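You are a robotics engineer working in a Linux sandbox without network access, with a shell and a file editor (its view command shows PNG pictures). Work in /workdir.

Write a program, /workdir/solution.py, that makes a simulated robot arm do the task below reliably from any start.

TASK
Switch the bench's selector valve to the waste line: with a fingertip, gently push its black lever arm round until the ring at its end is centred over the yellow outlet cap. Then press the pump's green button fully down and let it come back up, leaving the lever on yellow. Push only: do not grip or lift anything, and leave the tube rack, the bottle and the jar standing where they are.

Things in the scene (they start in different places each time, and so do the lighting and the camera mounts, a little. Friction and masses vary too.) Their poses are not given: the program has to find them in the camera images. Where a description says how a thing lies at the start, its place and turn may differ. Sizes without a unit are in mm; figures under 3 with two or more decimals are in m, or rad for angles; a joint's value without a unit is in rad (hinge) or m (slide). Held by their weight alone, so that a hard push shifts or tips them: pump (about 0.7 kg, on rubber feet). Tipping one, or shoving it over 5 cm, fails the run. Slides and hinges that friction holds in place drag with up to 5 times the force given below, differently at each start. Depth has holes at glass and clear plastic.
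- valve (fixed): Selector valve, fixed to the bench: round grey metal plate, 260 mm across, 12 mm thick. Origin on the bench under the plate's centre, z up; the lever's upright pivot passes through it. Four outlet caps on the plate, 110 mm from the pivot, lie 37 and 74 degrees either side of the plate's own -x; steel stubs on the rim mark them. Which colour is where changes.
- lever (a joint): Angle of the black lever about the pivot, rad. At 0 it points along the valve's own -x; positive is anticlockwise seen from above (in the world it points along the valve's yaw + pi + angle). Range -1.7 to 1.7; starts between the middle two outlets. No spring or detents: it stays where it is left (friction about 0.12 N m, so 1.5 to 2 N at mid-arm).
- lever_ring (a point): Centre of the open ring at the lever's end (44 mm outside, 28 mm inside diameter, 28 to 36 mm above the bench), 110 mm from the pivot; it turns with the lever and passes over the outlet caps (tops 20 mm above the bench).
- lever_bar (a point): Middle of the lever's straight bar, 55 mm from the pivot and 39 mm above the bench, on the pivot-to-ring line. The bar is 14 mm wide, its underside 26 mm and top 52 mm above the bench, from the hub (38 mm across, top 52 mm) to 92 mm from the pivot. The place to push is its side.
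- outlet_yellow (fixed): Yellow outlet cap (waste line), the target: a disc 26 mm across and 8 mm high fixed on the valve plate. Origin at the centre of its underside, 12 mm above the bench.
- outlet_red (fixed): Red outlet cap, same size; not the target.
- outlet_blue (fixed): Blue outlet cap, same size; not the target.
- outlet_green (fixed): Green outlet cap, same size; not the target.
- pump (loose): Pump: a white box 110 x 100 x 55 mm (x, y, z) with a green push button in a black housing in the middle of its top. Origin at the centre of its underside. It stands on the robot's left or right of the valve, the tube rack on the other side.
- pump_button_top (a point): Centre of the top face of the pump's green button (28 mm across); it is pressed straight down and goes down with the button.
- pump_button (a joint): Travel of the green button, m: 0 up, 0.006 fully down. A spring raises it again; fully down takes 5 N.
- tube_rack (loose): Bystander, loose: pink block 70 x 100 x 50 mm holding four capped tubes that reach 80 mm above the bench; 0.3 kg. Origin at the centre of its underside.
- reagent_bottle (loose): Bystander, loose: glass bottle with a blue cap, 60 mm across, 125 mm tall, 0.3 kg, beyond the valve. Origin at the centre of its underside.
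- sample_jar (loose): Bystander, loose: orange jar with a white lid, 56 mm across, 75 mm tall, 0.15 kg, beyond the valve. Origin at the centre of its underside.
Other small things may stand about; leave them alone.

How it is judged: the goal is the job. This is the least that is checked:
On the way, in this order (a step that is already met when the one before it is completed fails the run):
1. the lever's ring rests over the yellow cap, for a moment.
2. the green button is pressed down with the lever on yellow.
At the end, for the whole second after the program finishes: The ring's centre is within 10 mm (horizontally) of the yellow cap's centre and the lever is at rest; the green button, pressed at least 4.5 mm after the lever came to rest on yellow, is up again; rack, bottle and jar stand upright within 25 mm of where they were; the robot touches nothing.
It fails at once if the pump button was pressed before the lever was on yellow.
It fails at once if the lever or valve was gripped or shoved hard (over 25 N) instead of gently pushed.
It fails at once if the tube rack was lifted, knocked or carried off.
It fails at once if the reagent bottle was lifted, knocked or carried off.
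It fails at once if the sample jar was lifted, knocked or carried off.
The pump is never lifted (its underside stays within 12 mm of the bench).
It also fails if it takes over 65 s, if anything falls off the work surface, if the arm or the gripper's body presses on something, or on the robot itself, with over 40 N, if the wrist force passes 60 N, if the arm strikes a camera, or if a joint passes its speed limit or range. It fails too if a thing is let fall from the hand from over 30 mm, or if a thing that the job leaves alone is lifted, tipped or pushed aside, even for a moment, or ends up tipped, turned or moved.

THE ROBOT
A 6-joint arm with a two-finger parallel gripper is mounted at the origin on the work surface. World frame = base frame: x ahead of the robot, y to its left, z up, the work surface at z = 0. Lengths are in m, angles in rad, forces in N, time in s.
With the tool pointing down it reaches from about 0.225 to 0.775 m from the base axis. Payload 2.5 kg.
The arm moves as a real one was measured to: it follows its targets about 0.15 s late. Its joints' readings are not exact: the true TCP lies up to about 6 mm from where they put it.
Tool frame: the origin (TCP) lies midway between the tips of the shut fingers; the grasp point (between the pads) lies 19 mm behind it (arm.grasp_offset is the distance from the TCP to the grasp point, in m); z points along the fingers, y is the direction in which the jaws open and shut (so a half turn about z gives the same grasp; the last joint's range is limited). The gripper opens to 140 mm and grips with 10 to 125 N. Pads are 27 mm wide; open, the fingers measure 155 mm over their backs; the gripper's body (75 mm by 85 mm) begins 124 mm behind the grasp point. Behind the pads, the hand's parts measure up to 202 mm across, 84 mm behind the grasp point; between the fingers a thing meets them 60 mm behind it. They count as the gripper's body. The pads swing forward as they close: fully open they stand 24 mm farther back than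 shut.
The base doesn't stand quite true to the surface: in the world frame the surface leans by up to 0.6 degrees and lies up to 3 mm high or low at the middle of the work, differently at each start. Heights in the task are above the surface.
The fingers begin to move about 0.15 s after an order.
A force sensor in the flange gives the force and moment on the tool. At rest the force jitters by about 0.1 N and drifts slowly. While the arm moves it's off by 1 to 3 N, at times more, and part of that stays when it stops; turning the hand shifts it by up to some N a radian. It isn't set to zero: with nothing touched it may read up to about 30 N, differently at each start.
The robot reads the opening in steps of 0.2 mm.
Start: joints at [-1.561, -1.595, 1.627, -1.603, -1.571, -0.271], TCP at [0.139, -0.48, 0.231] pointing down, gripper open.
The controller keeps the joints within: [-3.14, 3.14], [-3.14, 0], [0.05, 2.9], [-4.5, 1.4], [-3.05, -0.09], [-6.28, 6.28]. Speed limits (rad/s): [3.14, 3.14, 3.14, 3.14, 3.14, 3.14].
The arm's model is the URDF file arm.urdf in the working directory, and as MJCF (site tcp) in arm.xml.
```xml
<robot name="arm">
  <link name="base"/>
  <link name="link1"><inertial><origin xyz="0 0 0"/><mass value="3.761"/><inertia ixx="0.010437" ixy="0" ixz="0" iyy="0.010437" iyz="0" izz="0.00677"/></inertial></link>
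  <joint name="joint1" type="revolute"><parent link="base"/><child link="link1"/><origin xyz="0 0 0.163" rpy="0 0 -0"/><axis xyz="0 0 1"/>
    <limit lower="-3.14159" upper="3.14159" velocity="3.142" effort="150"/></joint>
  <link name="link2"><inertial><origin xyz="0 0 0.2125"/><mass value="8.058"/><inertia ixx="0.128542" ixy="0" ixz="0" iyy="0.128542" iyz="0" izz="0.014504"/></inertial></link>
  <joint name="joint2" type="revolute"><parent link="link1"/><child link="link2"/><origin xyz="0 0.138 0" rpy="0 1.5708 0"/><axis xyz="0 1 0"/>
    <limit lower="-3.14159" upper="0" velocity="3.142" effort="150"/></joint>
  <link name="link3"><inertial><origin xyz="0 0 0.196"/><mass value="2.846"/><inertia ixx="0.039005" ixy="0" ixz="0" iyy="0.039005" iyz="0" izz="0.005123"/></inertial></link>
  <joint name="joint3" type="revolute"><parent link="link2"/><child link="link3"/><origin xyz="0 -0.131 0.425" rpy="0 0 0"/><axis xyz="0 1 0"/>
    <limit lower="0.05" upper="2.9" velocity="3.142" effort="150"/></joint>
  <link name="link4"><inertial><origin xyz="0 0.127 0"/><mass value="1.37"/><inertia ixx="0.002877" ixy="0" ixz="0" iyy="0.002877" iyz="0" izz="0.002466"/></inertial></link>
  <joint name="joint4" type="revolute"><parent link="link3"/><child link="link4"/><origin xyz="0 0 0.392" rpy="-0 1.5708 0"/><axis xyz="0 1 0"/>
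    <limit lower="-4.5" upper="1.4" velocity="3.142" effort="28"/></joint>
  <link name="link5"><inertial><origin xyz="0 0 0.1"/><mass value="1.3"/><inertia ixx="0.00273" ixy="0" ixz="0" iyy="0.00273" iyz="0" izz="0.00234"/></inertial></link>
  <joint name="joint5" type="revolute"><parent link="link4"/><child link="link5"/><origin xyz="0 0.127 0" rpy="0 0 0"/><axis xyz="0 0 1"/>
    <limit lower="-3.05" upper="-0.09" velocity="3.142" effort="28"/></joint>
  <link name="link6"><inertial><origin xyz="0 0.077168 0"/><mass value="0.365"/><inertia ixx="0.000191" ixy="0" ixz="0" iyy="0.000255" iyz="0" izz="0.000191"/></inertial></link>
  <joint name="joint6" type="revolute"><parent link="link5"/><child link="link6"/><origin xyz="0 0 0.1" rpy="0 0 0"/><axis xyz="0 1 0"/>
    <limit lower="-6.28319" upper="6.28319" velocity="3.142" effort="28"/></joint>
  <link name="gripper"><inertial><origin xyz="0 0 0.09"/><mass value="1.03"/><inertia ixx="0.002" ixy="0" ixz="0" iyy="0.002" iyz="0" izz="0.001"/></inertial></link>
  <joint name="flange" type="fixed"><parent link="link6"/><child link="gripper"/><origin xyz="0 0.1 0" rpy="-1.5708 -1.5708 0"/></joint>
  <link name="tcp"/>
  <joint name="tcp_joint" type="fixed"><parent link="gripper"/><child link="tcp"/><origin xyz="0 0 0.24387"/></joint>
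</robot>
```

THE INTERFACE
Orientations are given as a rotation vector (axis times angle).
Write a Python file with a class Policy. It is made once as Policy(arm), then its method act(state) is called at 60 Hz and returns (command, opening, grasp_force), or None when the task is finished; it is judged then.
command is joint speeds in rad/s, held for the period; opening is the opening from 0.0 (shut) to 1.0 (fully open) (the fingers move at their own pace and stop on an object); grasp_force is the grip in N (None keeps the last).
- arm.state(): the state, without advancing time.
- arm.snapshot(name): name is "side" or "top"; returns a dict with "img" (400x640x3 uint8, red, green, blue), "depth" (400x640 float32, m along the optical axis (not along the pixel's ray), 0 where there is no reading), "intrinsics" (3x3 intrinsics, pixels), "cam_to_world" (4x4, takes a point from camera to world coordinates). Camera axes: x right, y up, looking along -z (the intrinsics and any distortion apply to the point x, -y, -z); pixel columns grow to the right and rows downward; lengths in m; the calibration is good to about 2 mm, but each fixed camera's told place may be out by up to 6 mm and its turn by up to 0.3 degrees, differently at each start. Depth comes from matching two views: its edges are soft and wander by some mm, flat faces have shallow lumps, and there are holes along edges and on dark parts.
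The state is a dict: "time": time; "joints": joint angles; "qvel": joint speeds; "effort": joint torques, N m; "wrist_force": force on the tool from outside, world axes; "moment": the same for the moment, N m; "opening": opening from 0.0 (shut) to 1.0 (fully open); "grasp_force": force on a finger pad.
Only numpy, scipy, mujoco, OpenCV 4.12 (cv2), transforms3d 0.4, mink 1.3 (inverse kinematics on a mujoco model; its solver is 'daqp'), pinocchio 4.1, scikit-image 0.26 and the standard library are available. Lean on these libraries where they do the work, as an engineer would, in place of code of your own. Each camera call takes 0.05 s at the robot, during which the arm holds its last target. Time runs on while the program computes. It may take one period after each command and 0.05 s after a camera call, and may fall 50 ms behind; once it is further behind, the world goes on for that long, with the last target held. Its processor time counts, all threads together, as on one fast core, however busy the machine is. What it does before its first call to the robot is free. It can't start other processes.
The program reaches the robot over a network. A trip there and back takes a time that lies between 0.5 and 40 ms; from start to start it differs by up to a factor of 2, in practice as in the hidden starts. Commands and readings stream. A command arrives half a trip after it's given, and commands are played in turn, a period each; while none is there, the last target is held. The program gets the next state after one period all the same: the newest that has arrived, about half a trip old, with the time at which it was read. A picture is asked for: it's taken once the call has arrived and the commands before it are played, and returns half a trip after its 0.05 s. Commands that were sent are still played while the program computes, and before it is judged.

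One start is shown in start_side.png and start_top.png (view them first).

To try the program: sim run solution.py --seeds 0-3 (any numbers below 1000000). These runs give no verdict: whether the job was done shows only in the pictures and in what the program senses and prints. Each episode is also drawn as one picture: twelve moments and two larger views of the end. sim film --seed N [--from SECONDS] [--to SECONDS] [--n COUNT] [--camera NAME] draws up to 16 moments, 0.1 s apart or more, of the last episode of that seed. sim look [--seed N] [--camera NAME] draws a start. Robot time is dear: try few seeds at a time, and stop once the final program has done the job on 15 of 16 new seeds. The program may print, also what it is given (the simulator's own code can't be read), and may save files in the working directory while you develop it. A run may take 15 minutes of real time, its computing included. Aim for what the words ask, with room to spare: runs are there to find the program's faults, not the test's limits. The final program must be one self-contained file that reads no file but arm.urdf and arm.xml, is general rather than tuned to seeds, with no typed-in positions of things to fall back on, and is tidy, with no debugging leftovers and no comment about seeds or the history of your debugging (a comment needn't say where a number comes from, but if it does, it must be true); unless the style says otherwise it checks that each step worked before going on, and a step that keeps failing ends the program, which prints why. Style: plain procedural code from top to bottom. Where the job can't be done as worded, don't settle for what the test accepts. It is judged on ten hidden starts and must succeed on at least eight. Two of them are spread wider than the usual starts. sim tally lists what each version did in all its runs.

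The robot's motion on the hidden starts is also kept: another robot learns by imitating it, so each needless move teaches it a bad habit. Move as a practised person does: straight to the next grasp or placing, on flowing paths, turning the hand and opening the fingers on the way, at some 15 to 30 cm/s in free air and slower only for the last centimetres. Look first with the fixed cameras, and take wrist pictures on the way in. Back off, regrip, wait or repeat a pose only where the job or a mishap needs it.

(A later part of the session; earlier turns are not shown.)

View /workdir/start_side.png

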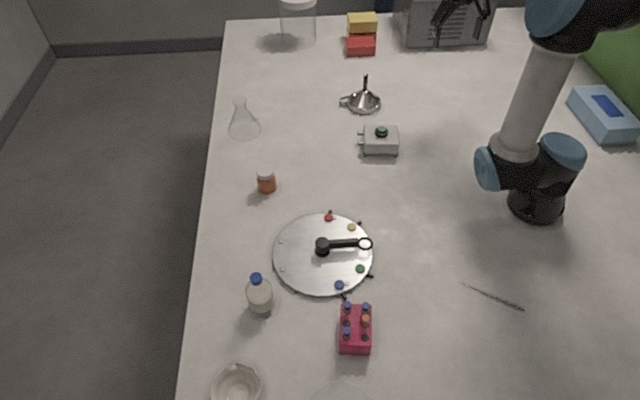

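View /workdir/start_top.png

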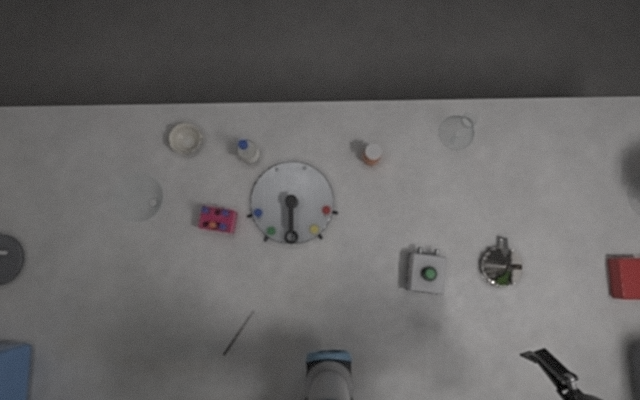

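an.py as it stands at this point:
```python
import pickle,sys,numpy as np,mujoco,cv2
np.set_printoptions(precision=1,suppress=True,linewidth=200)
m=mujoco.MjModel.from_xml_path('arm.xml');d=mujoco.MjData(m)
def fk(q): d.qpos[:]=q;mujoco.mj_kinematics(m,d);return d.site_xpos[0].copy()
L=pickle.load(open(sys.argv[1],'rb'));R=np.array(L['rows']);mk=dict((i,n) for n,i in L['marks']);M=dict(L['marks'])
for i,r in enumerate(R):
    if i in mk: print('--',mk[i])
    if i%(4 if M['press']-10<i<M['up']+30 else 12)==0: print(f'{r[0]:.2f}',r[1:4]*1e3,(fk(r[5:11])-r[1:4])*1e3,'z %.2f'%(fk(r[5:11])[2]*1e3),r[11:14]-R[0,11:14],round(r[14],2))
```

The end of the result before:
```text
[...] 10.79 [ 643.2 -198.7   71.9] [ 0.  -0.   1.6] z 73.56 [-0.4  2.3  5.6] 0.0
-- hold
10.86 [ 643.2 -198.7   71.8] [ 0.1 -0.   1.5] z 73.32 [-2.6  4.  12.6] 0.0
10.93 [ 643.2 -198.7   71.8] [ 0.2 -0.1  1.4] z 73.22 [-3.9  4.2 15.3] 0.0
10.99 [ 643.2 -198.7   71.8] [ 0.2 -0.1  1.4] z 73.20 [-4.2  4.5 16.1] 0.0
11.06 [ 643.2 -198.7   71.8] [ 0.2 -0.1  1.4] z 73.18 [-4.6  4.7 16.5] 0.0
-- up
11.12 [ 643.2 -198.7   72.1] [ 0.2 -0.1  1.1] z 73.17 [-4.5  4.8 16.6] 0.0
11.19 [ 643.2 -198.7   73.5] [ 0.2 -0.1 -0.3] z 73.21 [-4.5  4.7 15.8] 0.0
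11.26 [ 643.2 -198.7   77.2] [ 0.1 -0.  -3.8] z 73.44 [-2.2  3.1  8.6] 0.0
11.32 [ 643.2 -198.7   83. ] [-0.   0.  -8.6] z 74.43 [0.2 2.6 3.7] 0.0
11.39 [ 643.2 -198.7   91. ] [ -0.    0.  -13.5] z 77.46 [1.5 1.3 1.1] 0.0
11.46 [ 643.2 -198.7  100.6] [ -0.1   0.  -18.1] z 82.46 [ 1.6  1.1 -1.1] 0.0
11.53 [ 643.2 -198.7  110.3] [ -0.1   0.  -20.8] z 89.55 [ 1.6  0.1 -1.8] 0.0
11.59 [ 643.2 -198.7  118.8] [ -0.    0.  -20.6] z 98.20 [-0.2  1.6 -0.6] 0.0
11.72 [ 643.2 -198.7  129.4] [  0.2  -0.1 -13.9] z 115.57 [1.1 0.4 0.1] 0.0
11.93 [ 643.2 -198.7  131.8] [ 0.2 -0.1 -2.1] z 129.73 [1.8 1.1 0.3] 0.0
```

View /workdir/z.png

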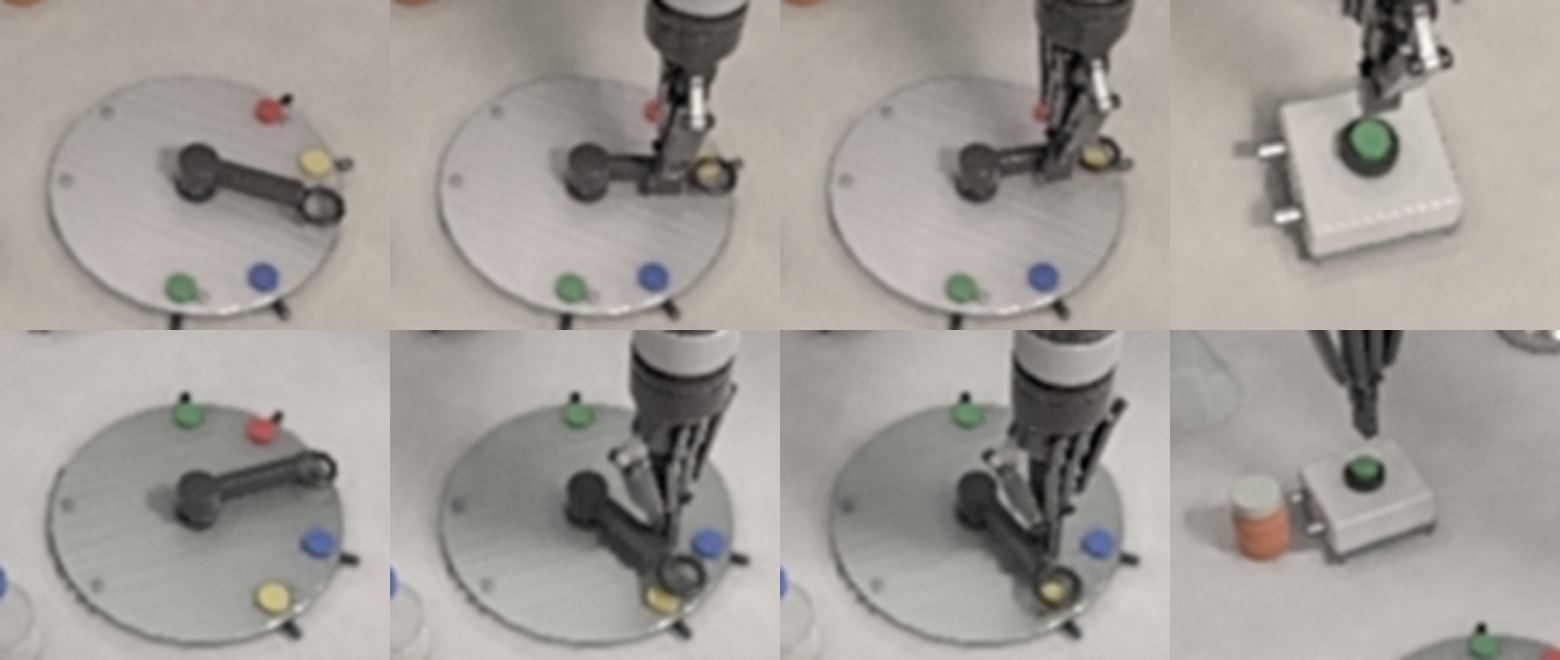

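```bash
cd /workdir; cat > sweep.txt <<'E'

def job(arm, robot):
    scene = survey(arm)
    lever = scene["lever"]; sense=1
    start = lever - sense * 0.22
    goal = beside_lever(scene, start, sense)
    above = np.r_[goal[:2], robot["pose"][2]]
    yield from fly(robot, [above], goal)
    a=start
    for b in np.radians(np.arange(195,286,8.2)):
        yield from push(robot, scene, a, b, sense, 0.05); a=b
        yield from hold(robot, 0.3)
        print(np.degrees([b,lever_now(arm, scene, b)-b]).round(1))
    for k in range(4):
      for pose in timed(np.linspace(robot["pose"], robot["pose"]+[-0.003,0,0.025,0], 50), 0.15):
        yield from step(robot, pose)
      yield from hold(robot, 0.3)
      print(np.degrees([b,lever_now(arm, scene, b)-b]).round(1))
E
cat solution.py sweep.txt tail.txt > dev.py; sim run dev.py --seeds 3 | tee o.txt; f=$(grep -o 'data/r.*pkl' o.txt); cp $f data/sweep.pkl
cat > sh2.py <<'E'
import pickle,sys,numpy as np,cv2,solution as S
class A:
    def __init__(s,r): s.r=r
    def snapshot(s,n): return s.r
L=pickle.load(open(sys.argv[1],'rb'));sh=[s[2] for s in L['shots'] if s[0]=='side']
v=S.look(A(sh[0]),'side');col=S.colour_maps(v);p,h,y=S.find_valve(v,col)
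def crop(s,c):
    vv,uu=np.mgrid[:400,:640].astype('f4');u,w=[int(S.sample(v,a,c[None,:2],.06)[0]) for a in (uu,vv)]
    return cv2.resize(cv2.getRectSubPix(s['img'],(90,70),(u+15,w-5)),None,fx=4,fy=4,interpolation=cv2.INTER_CUBIC)[...,::-1]
c=[crop(s,p) for s in sh[1:17]]
cv2.imwrite('z.png',np.vstack([np.hstack(c[i:i+4]) for i in range(0,16,4)]))
E
python sh2.py data/sweep.pkl
```

View /workdir/z.png

```text
seed 3: ran (15.77 s)
  peaks (forces smoothed over 0.04 s; joint_speed as a share of its limit): {'wrist_N': 9.4, 'joint_speed': 0.26}
  printed:
    [195.   -3.2]
    [203.2  -3.2]
    [211.4  -2.3]
    [219.6  -2. ]
    [227.8  -1. ]
    [236.   -4.8]
    [244.2  -2.7]
    [252.4   2.1]
    [260.6  -2.9]
    [268.8  -1.3]
    [277.   -1.3]
    [285.2  -1.5]
    [285.2  -1.1]
    [285.2  -0.8]
    [285.2  -0.8]
    [285.2  -1. ]
    data/r217308917.pkl
seed 3 drawn, picture: /workdir/pics/film_11_3.png
1 run
```

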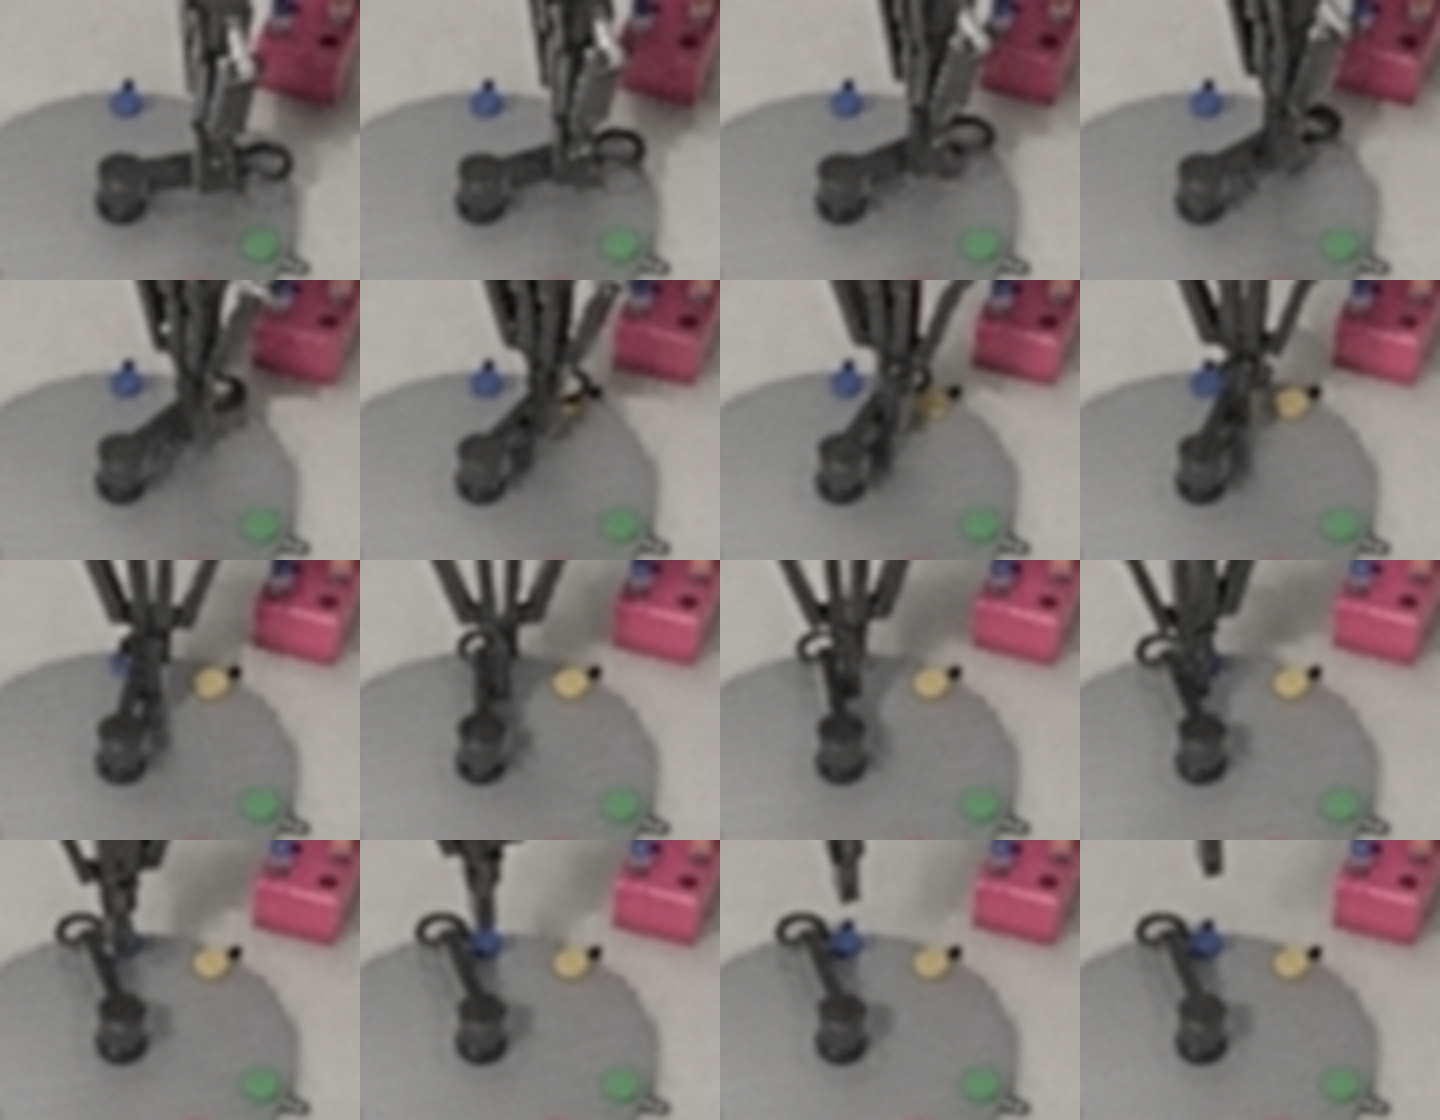

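```bash
cd /workdir; cat > t3.py <<'E'
import pickle,sys,numpy as np,mujoco,cv2,solution as S
np.set_printoptions(precision=1,suppress=True,linewidth=200)
m=mujoco.MjModel.from_xml_path('arm.xml');d=mujoco.MjData(m)
def fk(q): d.qpos[:]=q;mujoco.mj_kinematics(m,d);return d.site_xpos[0].copy(),np.arctan2(d.site_xmat[3],d.site_xmat[0])
class A:
    def __init__(s,r): s.r=r
    def snapshot(s,n): return s.r
class B:
    def __init__(s,L): s.L=L
    def snapshot(s,n): return [x[2] for x in s.L['shots'] if x[0]==n][0]
for f in sys.argv[1:]:
    L=pickle.load(open(f,'rb'));R=np.array(L['rows']);sc=S.survey(B(L));print(f,(sc['side']['pivot']-sc['pivot'])*1e3)
    for n,i,s in L['shots'][2:]:
        if n!='side':continue
        v=S.look(A(s),'side',sc['side']['plane']);v['pivot']=sc['side']['pivot']
        p,yaw=fk(R[min(i,len(R)-1),5:11]);h=p[2]-S.bench_z(sc['plane'],p[:2])
        if h>.05: continue
        tip=p[:2]-sc['pivot']+v['pivot']
        ray=tip-v['pose'][:2,3];ray/=np.linalg.norm(ray);lat=np.array([-ray[1],ray[0]])
        rel=v['xy']-tip;o=[]
        for lo,hi in [(.058,.07),(.06,.08),(.07,.09),(.085,.11)]:
            k=(v['height']>lo)&(v['height']<hi)&(np.linalg.norm(rel,axis=-1)<.04)
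            l=rel[k]@lat;a,b=np.percentile(l,[5,95])
            o+=[k.sum(),(a+b)/2e-3,l.mean()*1e3,(b-a)*1e3]
        a=yaw+np.pi;lv=S.find_lever(v,a,.2);t=S.unit(lv+np.pi/2)
        print(round(np.degrees(a)),np.array(o),'lat',round(np.degrees(np.arctan2(lat[1],lat[0]))),'dist',round(((p[:2]-sc['pivot'])@t)*1e3,1))
E
python t3.py data/sweep.pkl data/r217200399.pkl data/r217202115.pkl
```

```text
data/sweep.pkl [-0.3  2.8]
Traceback (most recent call last):
  File "/workdir/t3.py", line 16, in <module>
    p,yaw=fk(R[min(i,len(R)-1),5:11]);h=p[2]-S.bench_z(sc['plane'],p[:2])
          ~~^^^^^^^^^^^^^^^^^^^^^^^^^
  File "/workdir/t3.py", line 4, in fk
    def fk(q): d.qpos[:]=q;mujoco.mj_kinematics(m,d);return d.site_xpos[0].copy(),np.arctan2(d.site_xmat[3],d.site_xmat[0])
                                                                                             ~~~~~~~~~~~^^^
IndexError: index 3 is out of bounds for axis 0 with size 1
```

```bash
cd /workdir; sed -i 's/site_xmat\[3\]/site_xmat[0,3]/; s/site_xmat\[0\])/site_xmat[0,0])/' t3.py; python t3.py data/sweep.pkl data/r217200399.pkl data/r217202115.pkl
```

```text
data/sweep.pkl [-0.3  2.8]
195 [27.  -3.8 -1.6 26.1 38.  -2.6 -2.  23.9 33.  -0.6 -0.6 25.9 46.   1.5  2.6 33.5] lat -5 dist -11.7
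203 [28.  -1.  -0.  29.  46.  -1.3 -0.7 28.2 33.   0.8  0.7 26.1 45.   1.4  3.  36.6] lat -5 dist -11.7
211 [32.  -0.7  2.4 29.4 48.  -0.7  0.8 29.4 52.  -0.4  0.3 29.3 64.   0.2  1.4 45.4] lat -5 dist -12.5
220 [24.  -0.4  0.2 25.9 40.  -0.5 -0.3 26.2 42.  -0.4 -0.6 26.  70.  -5.5  0.2 46.4] lat -4 dist -12.9
228 [23.   1.4  1.6 23.5 44.   0.2 -0.  25.8 46.  -0.9  0.9 28.7 72.  -0.8  2.  37.4] lat -4 dist -14.1
236 [28.   1.1  2.4 24.  42.   1.1  1.4 23.9 37.  -0.1  0.7 21.1 68.   6.6  3.5 39.7] lat -4 dist -9.7
244 [24.   2.8  5.  23.4 41.   2.6  3.3 23.8 47.   1.2  1.9 26.6 75.   5.6  2.3 46.8] lat -3 dist -12.3
252 [25.  -0.6  2.4 25.8 42.   0.4  1.  23.9 41.  -1.2 -0.9 20.7 73.   3.1  0.7 49. ] lat -3 dist -17.7
260 [30.   0.3  1.8 24.2 42.   0.4  2.  24.1 46.  -1.3  0.5 37.1 90.   1.8  1.2 53.3] lat -2 dist -12.1
269 [27.   0.1  1.  24.1 40.   0.   1.2 24.  39.   1.7  1.8 21.  81.  -0.4  1.6 47.1] lat -2 dist -13.4
277 [26.   4.9  3.5 28.2 42.   3.8  0.4 32.7 49.   2.3 -1.  36.7 88.   1.8  1.  46.8] lat -1 dist -14.0
285 [26.   2.5  1.1 31.2 39.   3.5  1.  33.4 45.  -1.  -1.5 31.6 83.   1.4  0.7 47.2] lat 0 dist -13.9
data/r217200399.pkl [-3.6  0.1]
180 [26.  -3.2 -3.3 29.6 38.  -3.1 -2.8 26.7 31.  -2.2 -1.8 28.7 55.  -1.7  3.2 39.8] lat -16 dist -11.7
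193 [30.  -4.1 -1.6 34.  50.  -5.7 -2.4 37.1 43.  -6.7 -2.4 38.6 63.  -2.7  0.1 42. ] lat -16 dist -10.5
data/r217202115.pkl [ 1.8 -4.2]
129 [ 26.   -8.9 -10.4  22.6  45.   -9.  -10.8  23.1  40.  -11.4 -12.8  24.5  71.   -9.  -11.5  38.9] lat -15 dist 15.3
119 [ 21.  -10.   -9.2  29.1  47.  -10.2 -10.1  29.4  48.   -9.2  -8.9  31.3  86.   -8.2  -9.4  46. ] lat -14 dist 14.8
```

```bash
cd /workdir; cat > t4.py <<'E'
exec(open('t3.py').read().split('for f in')[0])
ims=[]
for f in sys.argv[1:]:
    L=pickle.load(open(f,'rb'));R=np.array(L['rows']);sc=S.survey(B(L));row=[]
    for n,i,s in L['shots'][2:]:
        if n!='side':continue
        v=S.look(A(s),'side',sc['side']['plane'])
        p,yaw=fk(R[min(i,len(R)-1),5:11]);h=p[2]-S.bench_z(sc['plane'],p[:2])
        tip=p[:2]-sc['pivot']+sc['side']['pivot']
        vv,uu=np.mgrid[:400,:640].astype('f4')
        px=lambda xy,h: np.array([S.sample(v,a,xy[None],h)[0] for a in (uu,vv)])
        c=px(tip,h+.03).round()
        im=cv2.resize(cv2.getRectSubPix(s['img'],(61,71),tuple(map(float,c))),None,fx=8,fy=8,interpolation=cv2.INTER_CUBIC)[...,::-1].copy()
        im=np.clip(im*1.5,0,255).astype('u1')
        for z in (0,.03,.06):
            q=[(px(tip+a*.0135*S.unit(yaw)+b*.0075*S.unit(yaw+np.pi/2),h+z)-c+[30.5,35.5])*8 for a,b in [(1,1),(1,-1),(-1,-1),(-1,1)]]
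            cv2.polylines(im,[np.int32(q)],True,(0,0,255))
        row.append(im)
    ims.append(np.hstack(row[:3]))
cv2.imwrite('z.png',np.vstack(ims))
E
python t4.py data/r217200399.pkl data/r217202115.pkl
```

View /workdir/z.png

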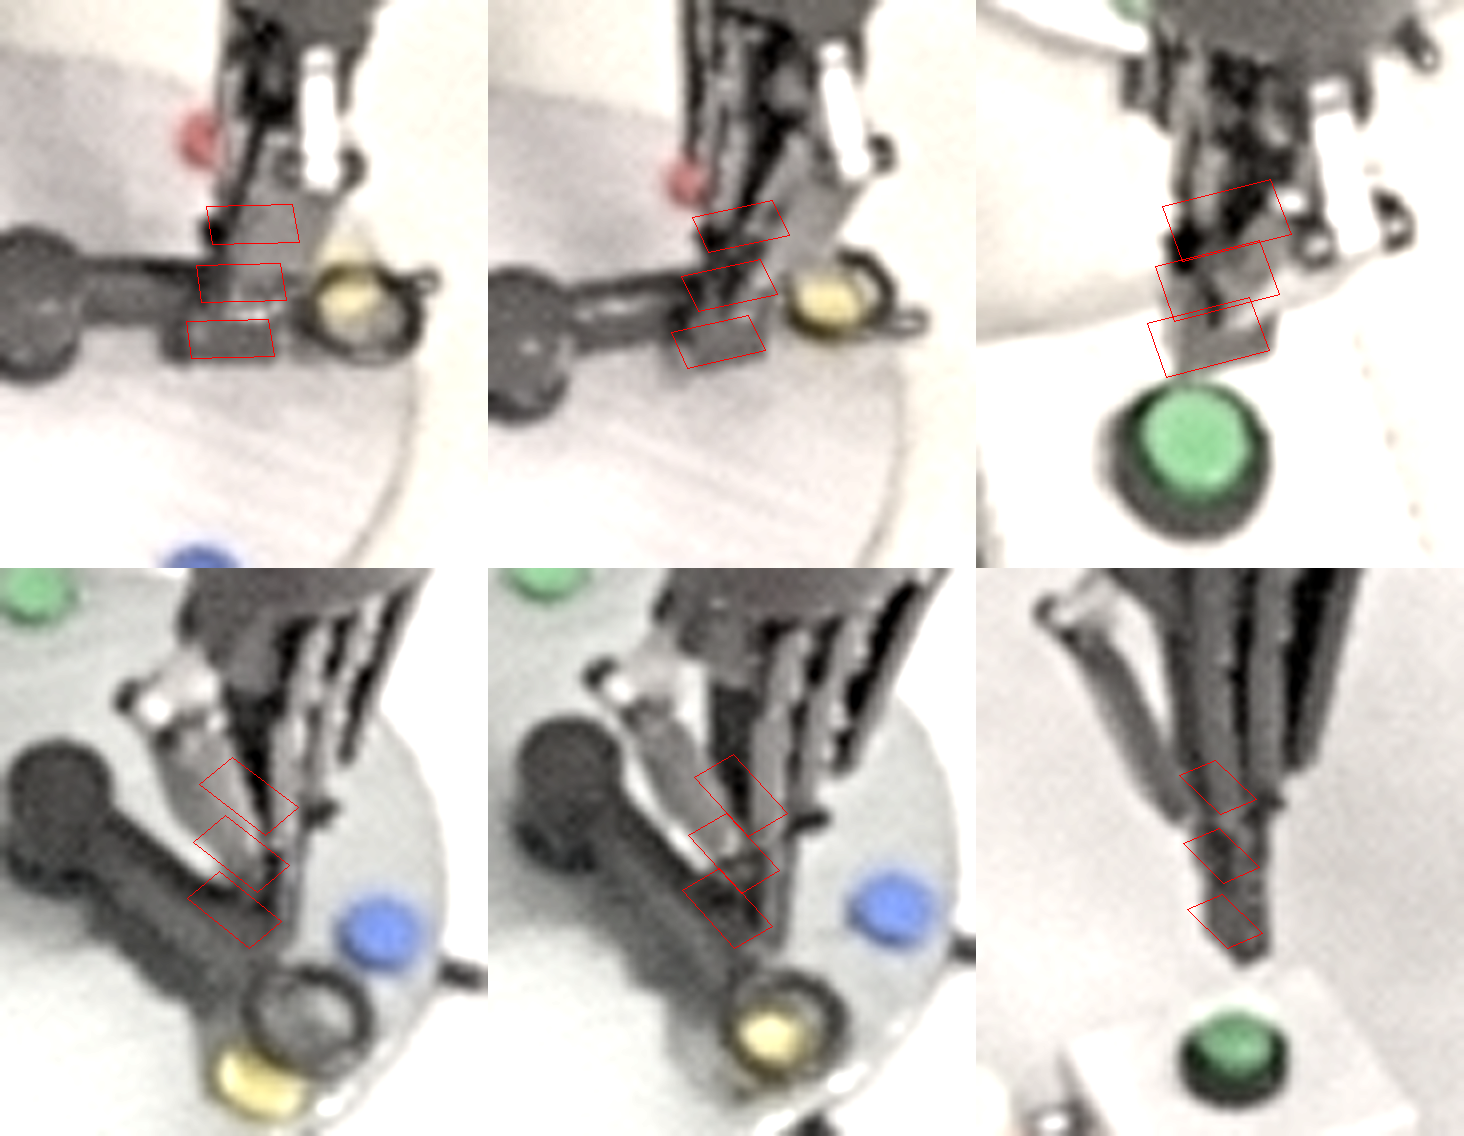

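```bash
cd /workdir; python an.py data/r217202115.pkl | sed -n '/^3.2/,/^7.5/p'; sim film --seed 1 --from 3.6 --to 7 --n 4 --camera side
```

```text
3.22 [494.   64.1  46.2] [-2.5 -3.9 17.3] z 63.49 [ 1.6 10.  -0.6] 0.0
3.42 [494.5  64.9  33.3] [-0.5 -0.8  9.9] z 43.21 [1.7 9.8 0.9] 0.0
-- push
3.62 [493.   66.9  30.9] [ 1.3 -1.9  1.9] z 32.78 [ 1.4  8.8 -1. ] 0.0
3.82 [487.8  75.2  31. ] [ 3.9 -6.4  0.1] z 31.10 [ 6.4  3.4 -3.4] -0.0
4.02 [483.8  84.4  31. ] [ 3.9 -7.8  0.3] z 31.32 [ 7.5  3.1 -2.5] -0.0
4.22 [481.2  94.   31. ] [ 2.9 -8.3  0.4] z 31.46 [ 7.6  0.5 -0.9] -0.0
4.42 [480.1 103.9  31.1] [ 1.7 -8.5  0.4] z 31.47 [ 7.3 -1.2  0.2] -0.0
4.62 [480.5 113.8  31.1] [ 0.4 -8.6  0.4] z 31.44 [ 6.5 -1.8  0.5] -0.0
4.82 [482.4 123.6  31.1] [-0.8 -8.5  0.3] z 31.38 [ 5.3 -2.8  0.1] -0.0
5.02 [485.7 133.   31.1] [-2.1 -8.3  0.2] z 31.30 [ 4.3 -4.3  2.1] -0.0
5.22 [490.3 141.8  31. ] [-3.3 -7.8  0.2] z 31.21 [ 3.2 -3.5  0.4] -0.0
5.42 [494.6 147.8  31. ] [-2.8 -5.3  0.1] z 31.12 [ 1.7 -5.4 -0.2] -0.0
5.62 [494.6 147.8  31. ] [-0.2 -1.2  0. ] z 31.03 [ 0.2 -3.7  0.9] -0.0
-- push2
5.88 [495.9 149.4  31. ] [-1.2 -2.3  0. ] z 31.00 [ 0.3 -4.2  0.8] -0.0
6.08 [499.9 153.7  31. ] [-3.  -3.9  0. ] z 30.99 [ 1.1 -4.5  1.8] -0.0
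6.28 [502.1 155.8  30.9] [-1.4 -2.   0. ] z 30.94 [-0.5 -3.5  1.1] -0.0
6.47 [502.1 155.8  30.9] [-0.2 -0.7 -0. ] z 30.91 [ 0.  -3.5  0.9] -0.0
-- fly2
6.72 [499.1 153.9  36.8] [ 2.5  1.4 -5.4] z 31.39 [ 1.4  0.8 -0.2] -0.0
6.92 [495.7 146.4  61.7] [  2.1   6.1 -19.5] z 42.22 [ 0.8  2.4 -1.4] -0.0
7.12 [500.6 124.  101.6] [ -4.   17.7 -30.6] z 71.00 [-0.   3.4  0.5] -0.0
7.33 [515.5  85.2 138.3] [-10.8  29.7 -27.6] z 110.70 [-0.2  0.8  0.3] -0.0
7.53 [535.1  39.3 162.6] [-14.5  35.5 -18.6] z 144.06 [-0.3  0.9 -0.5] -0.0
picture: /workdir/pics/part_0_1.png
```

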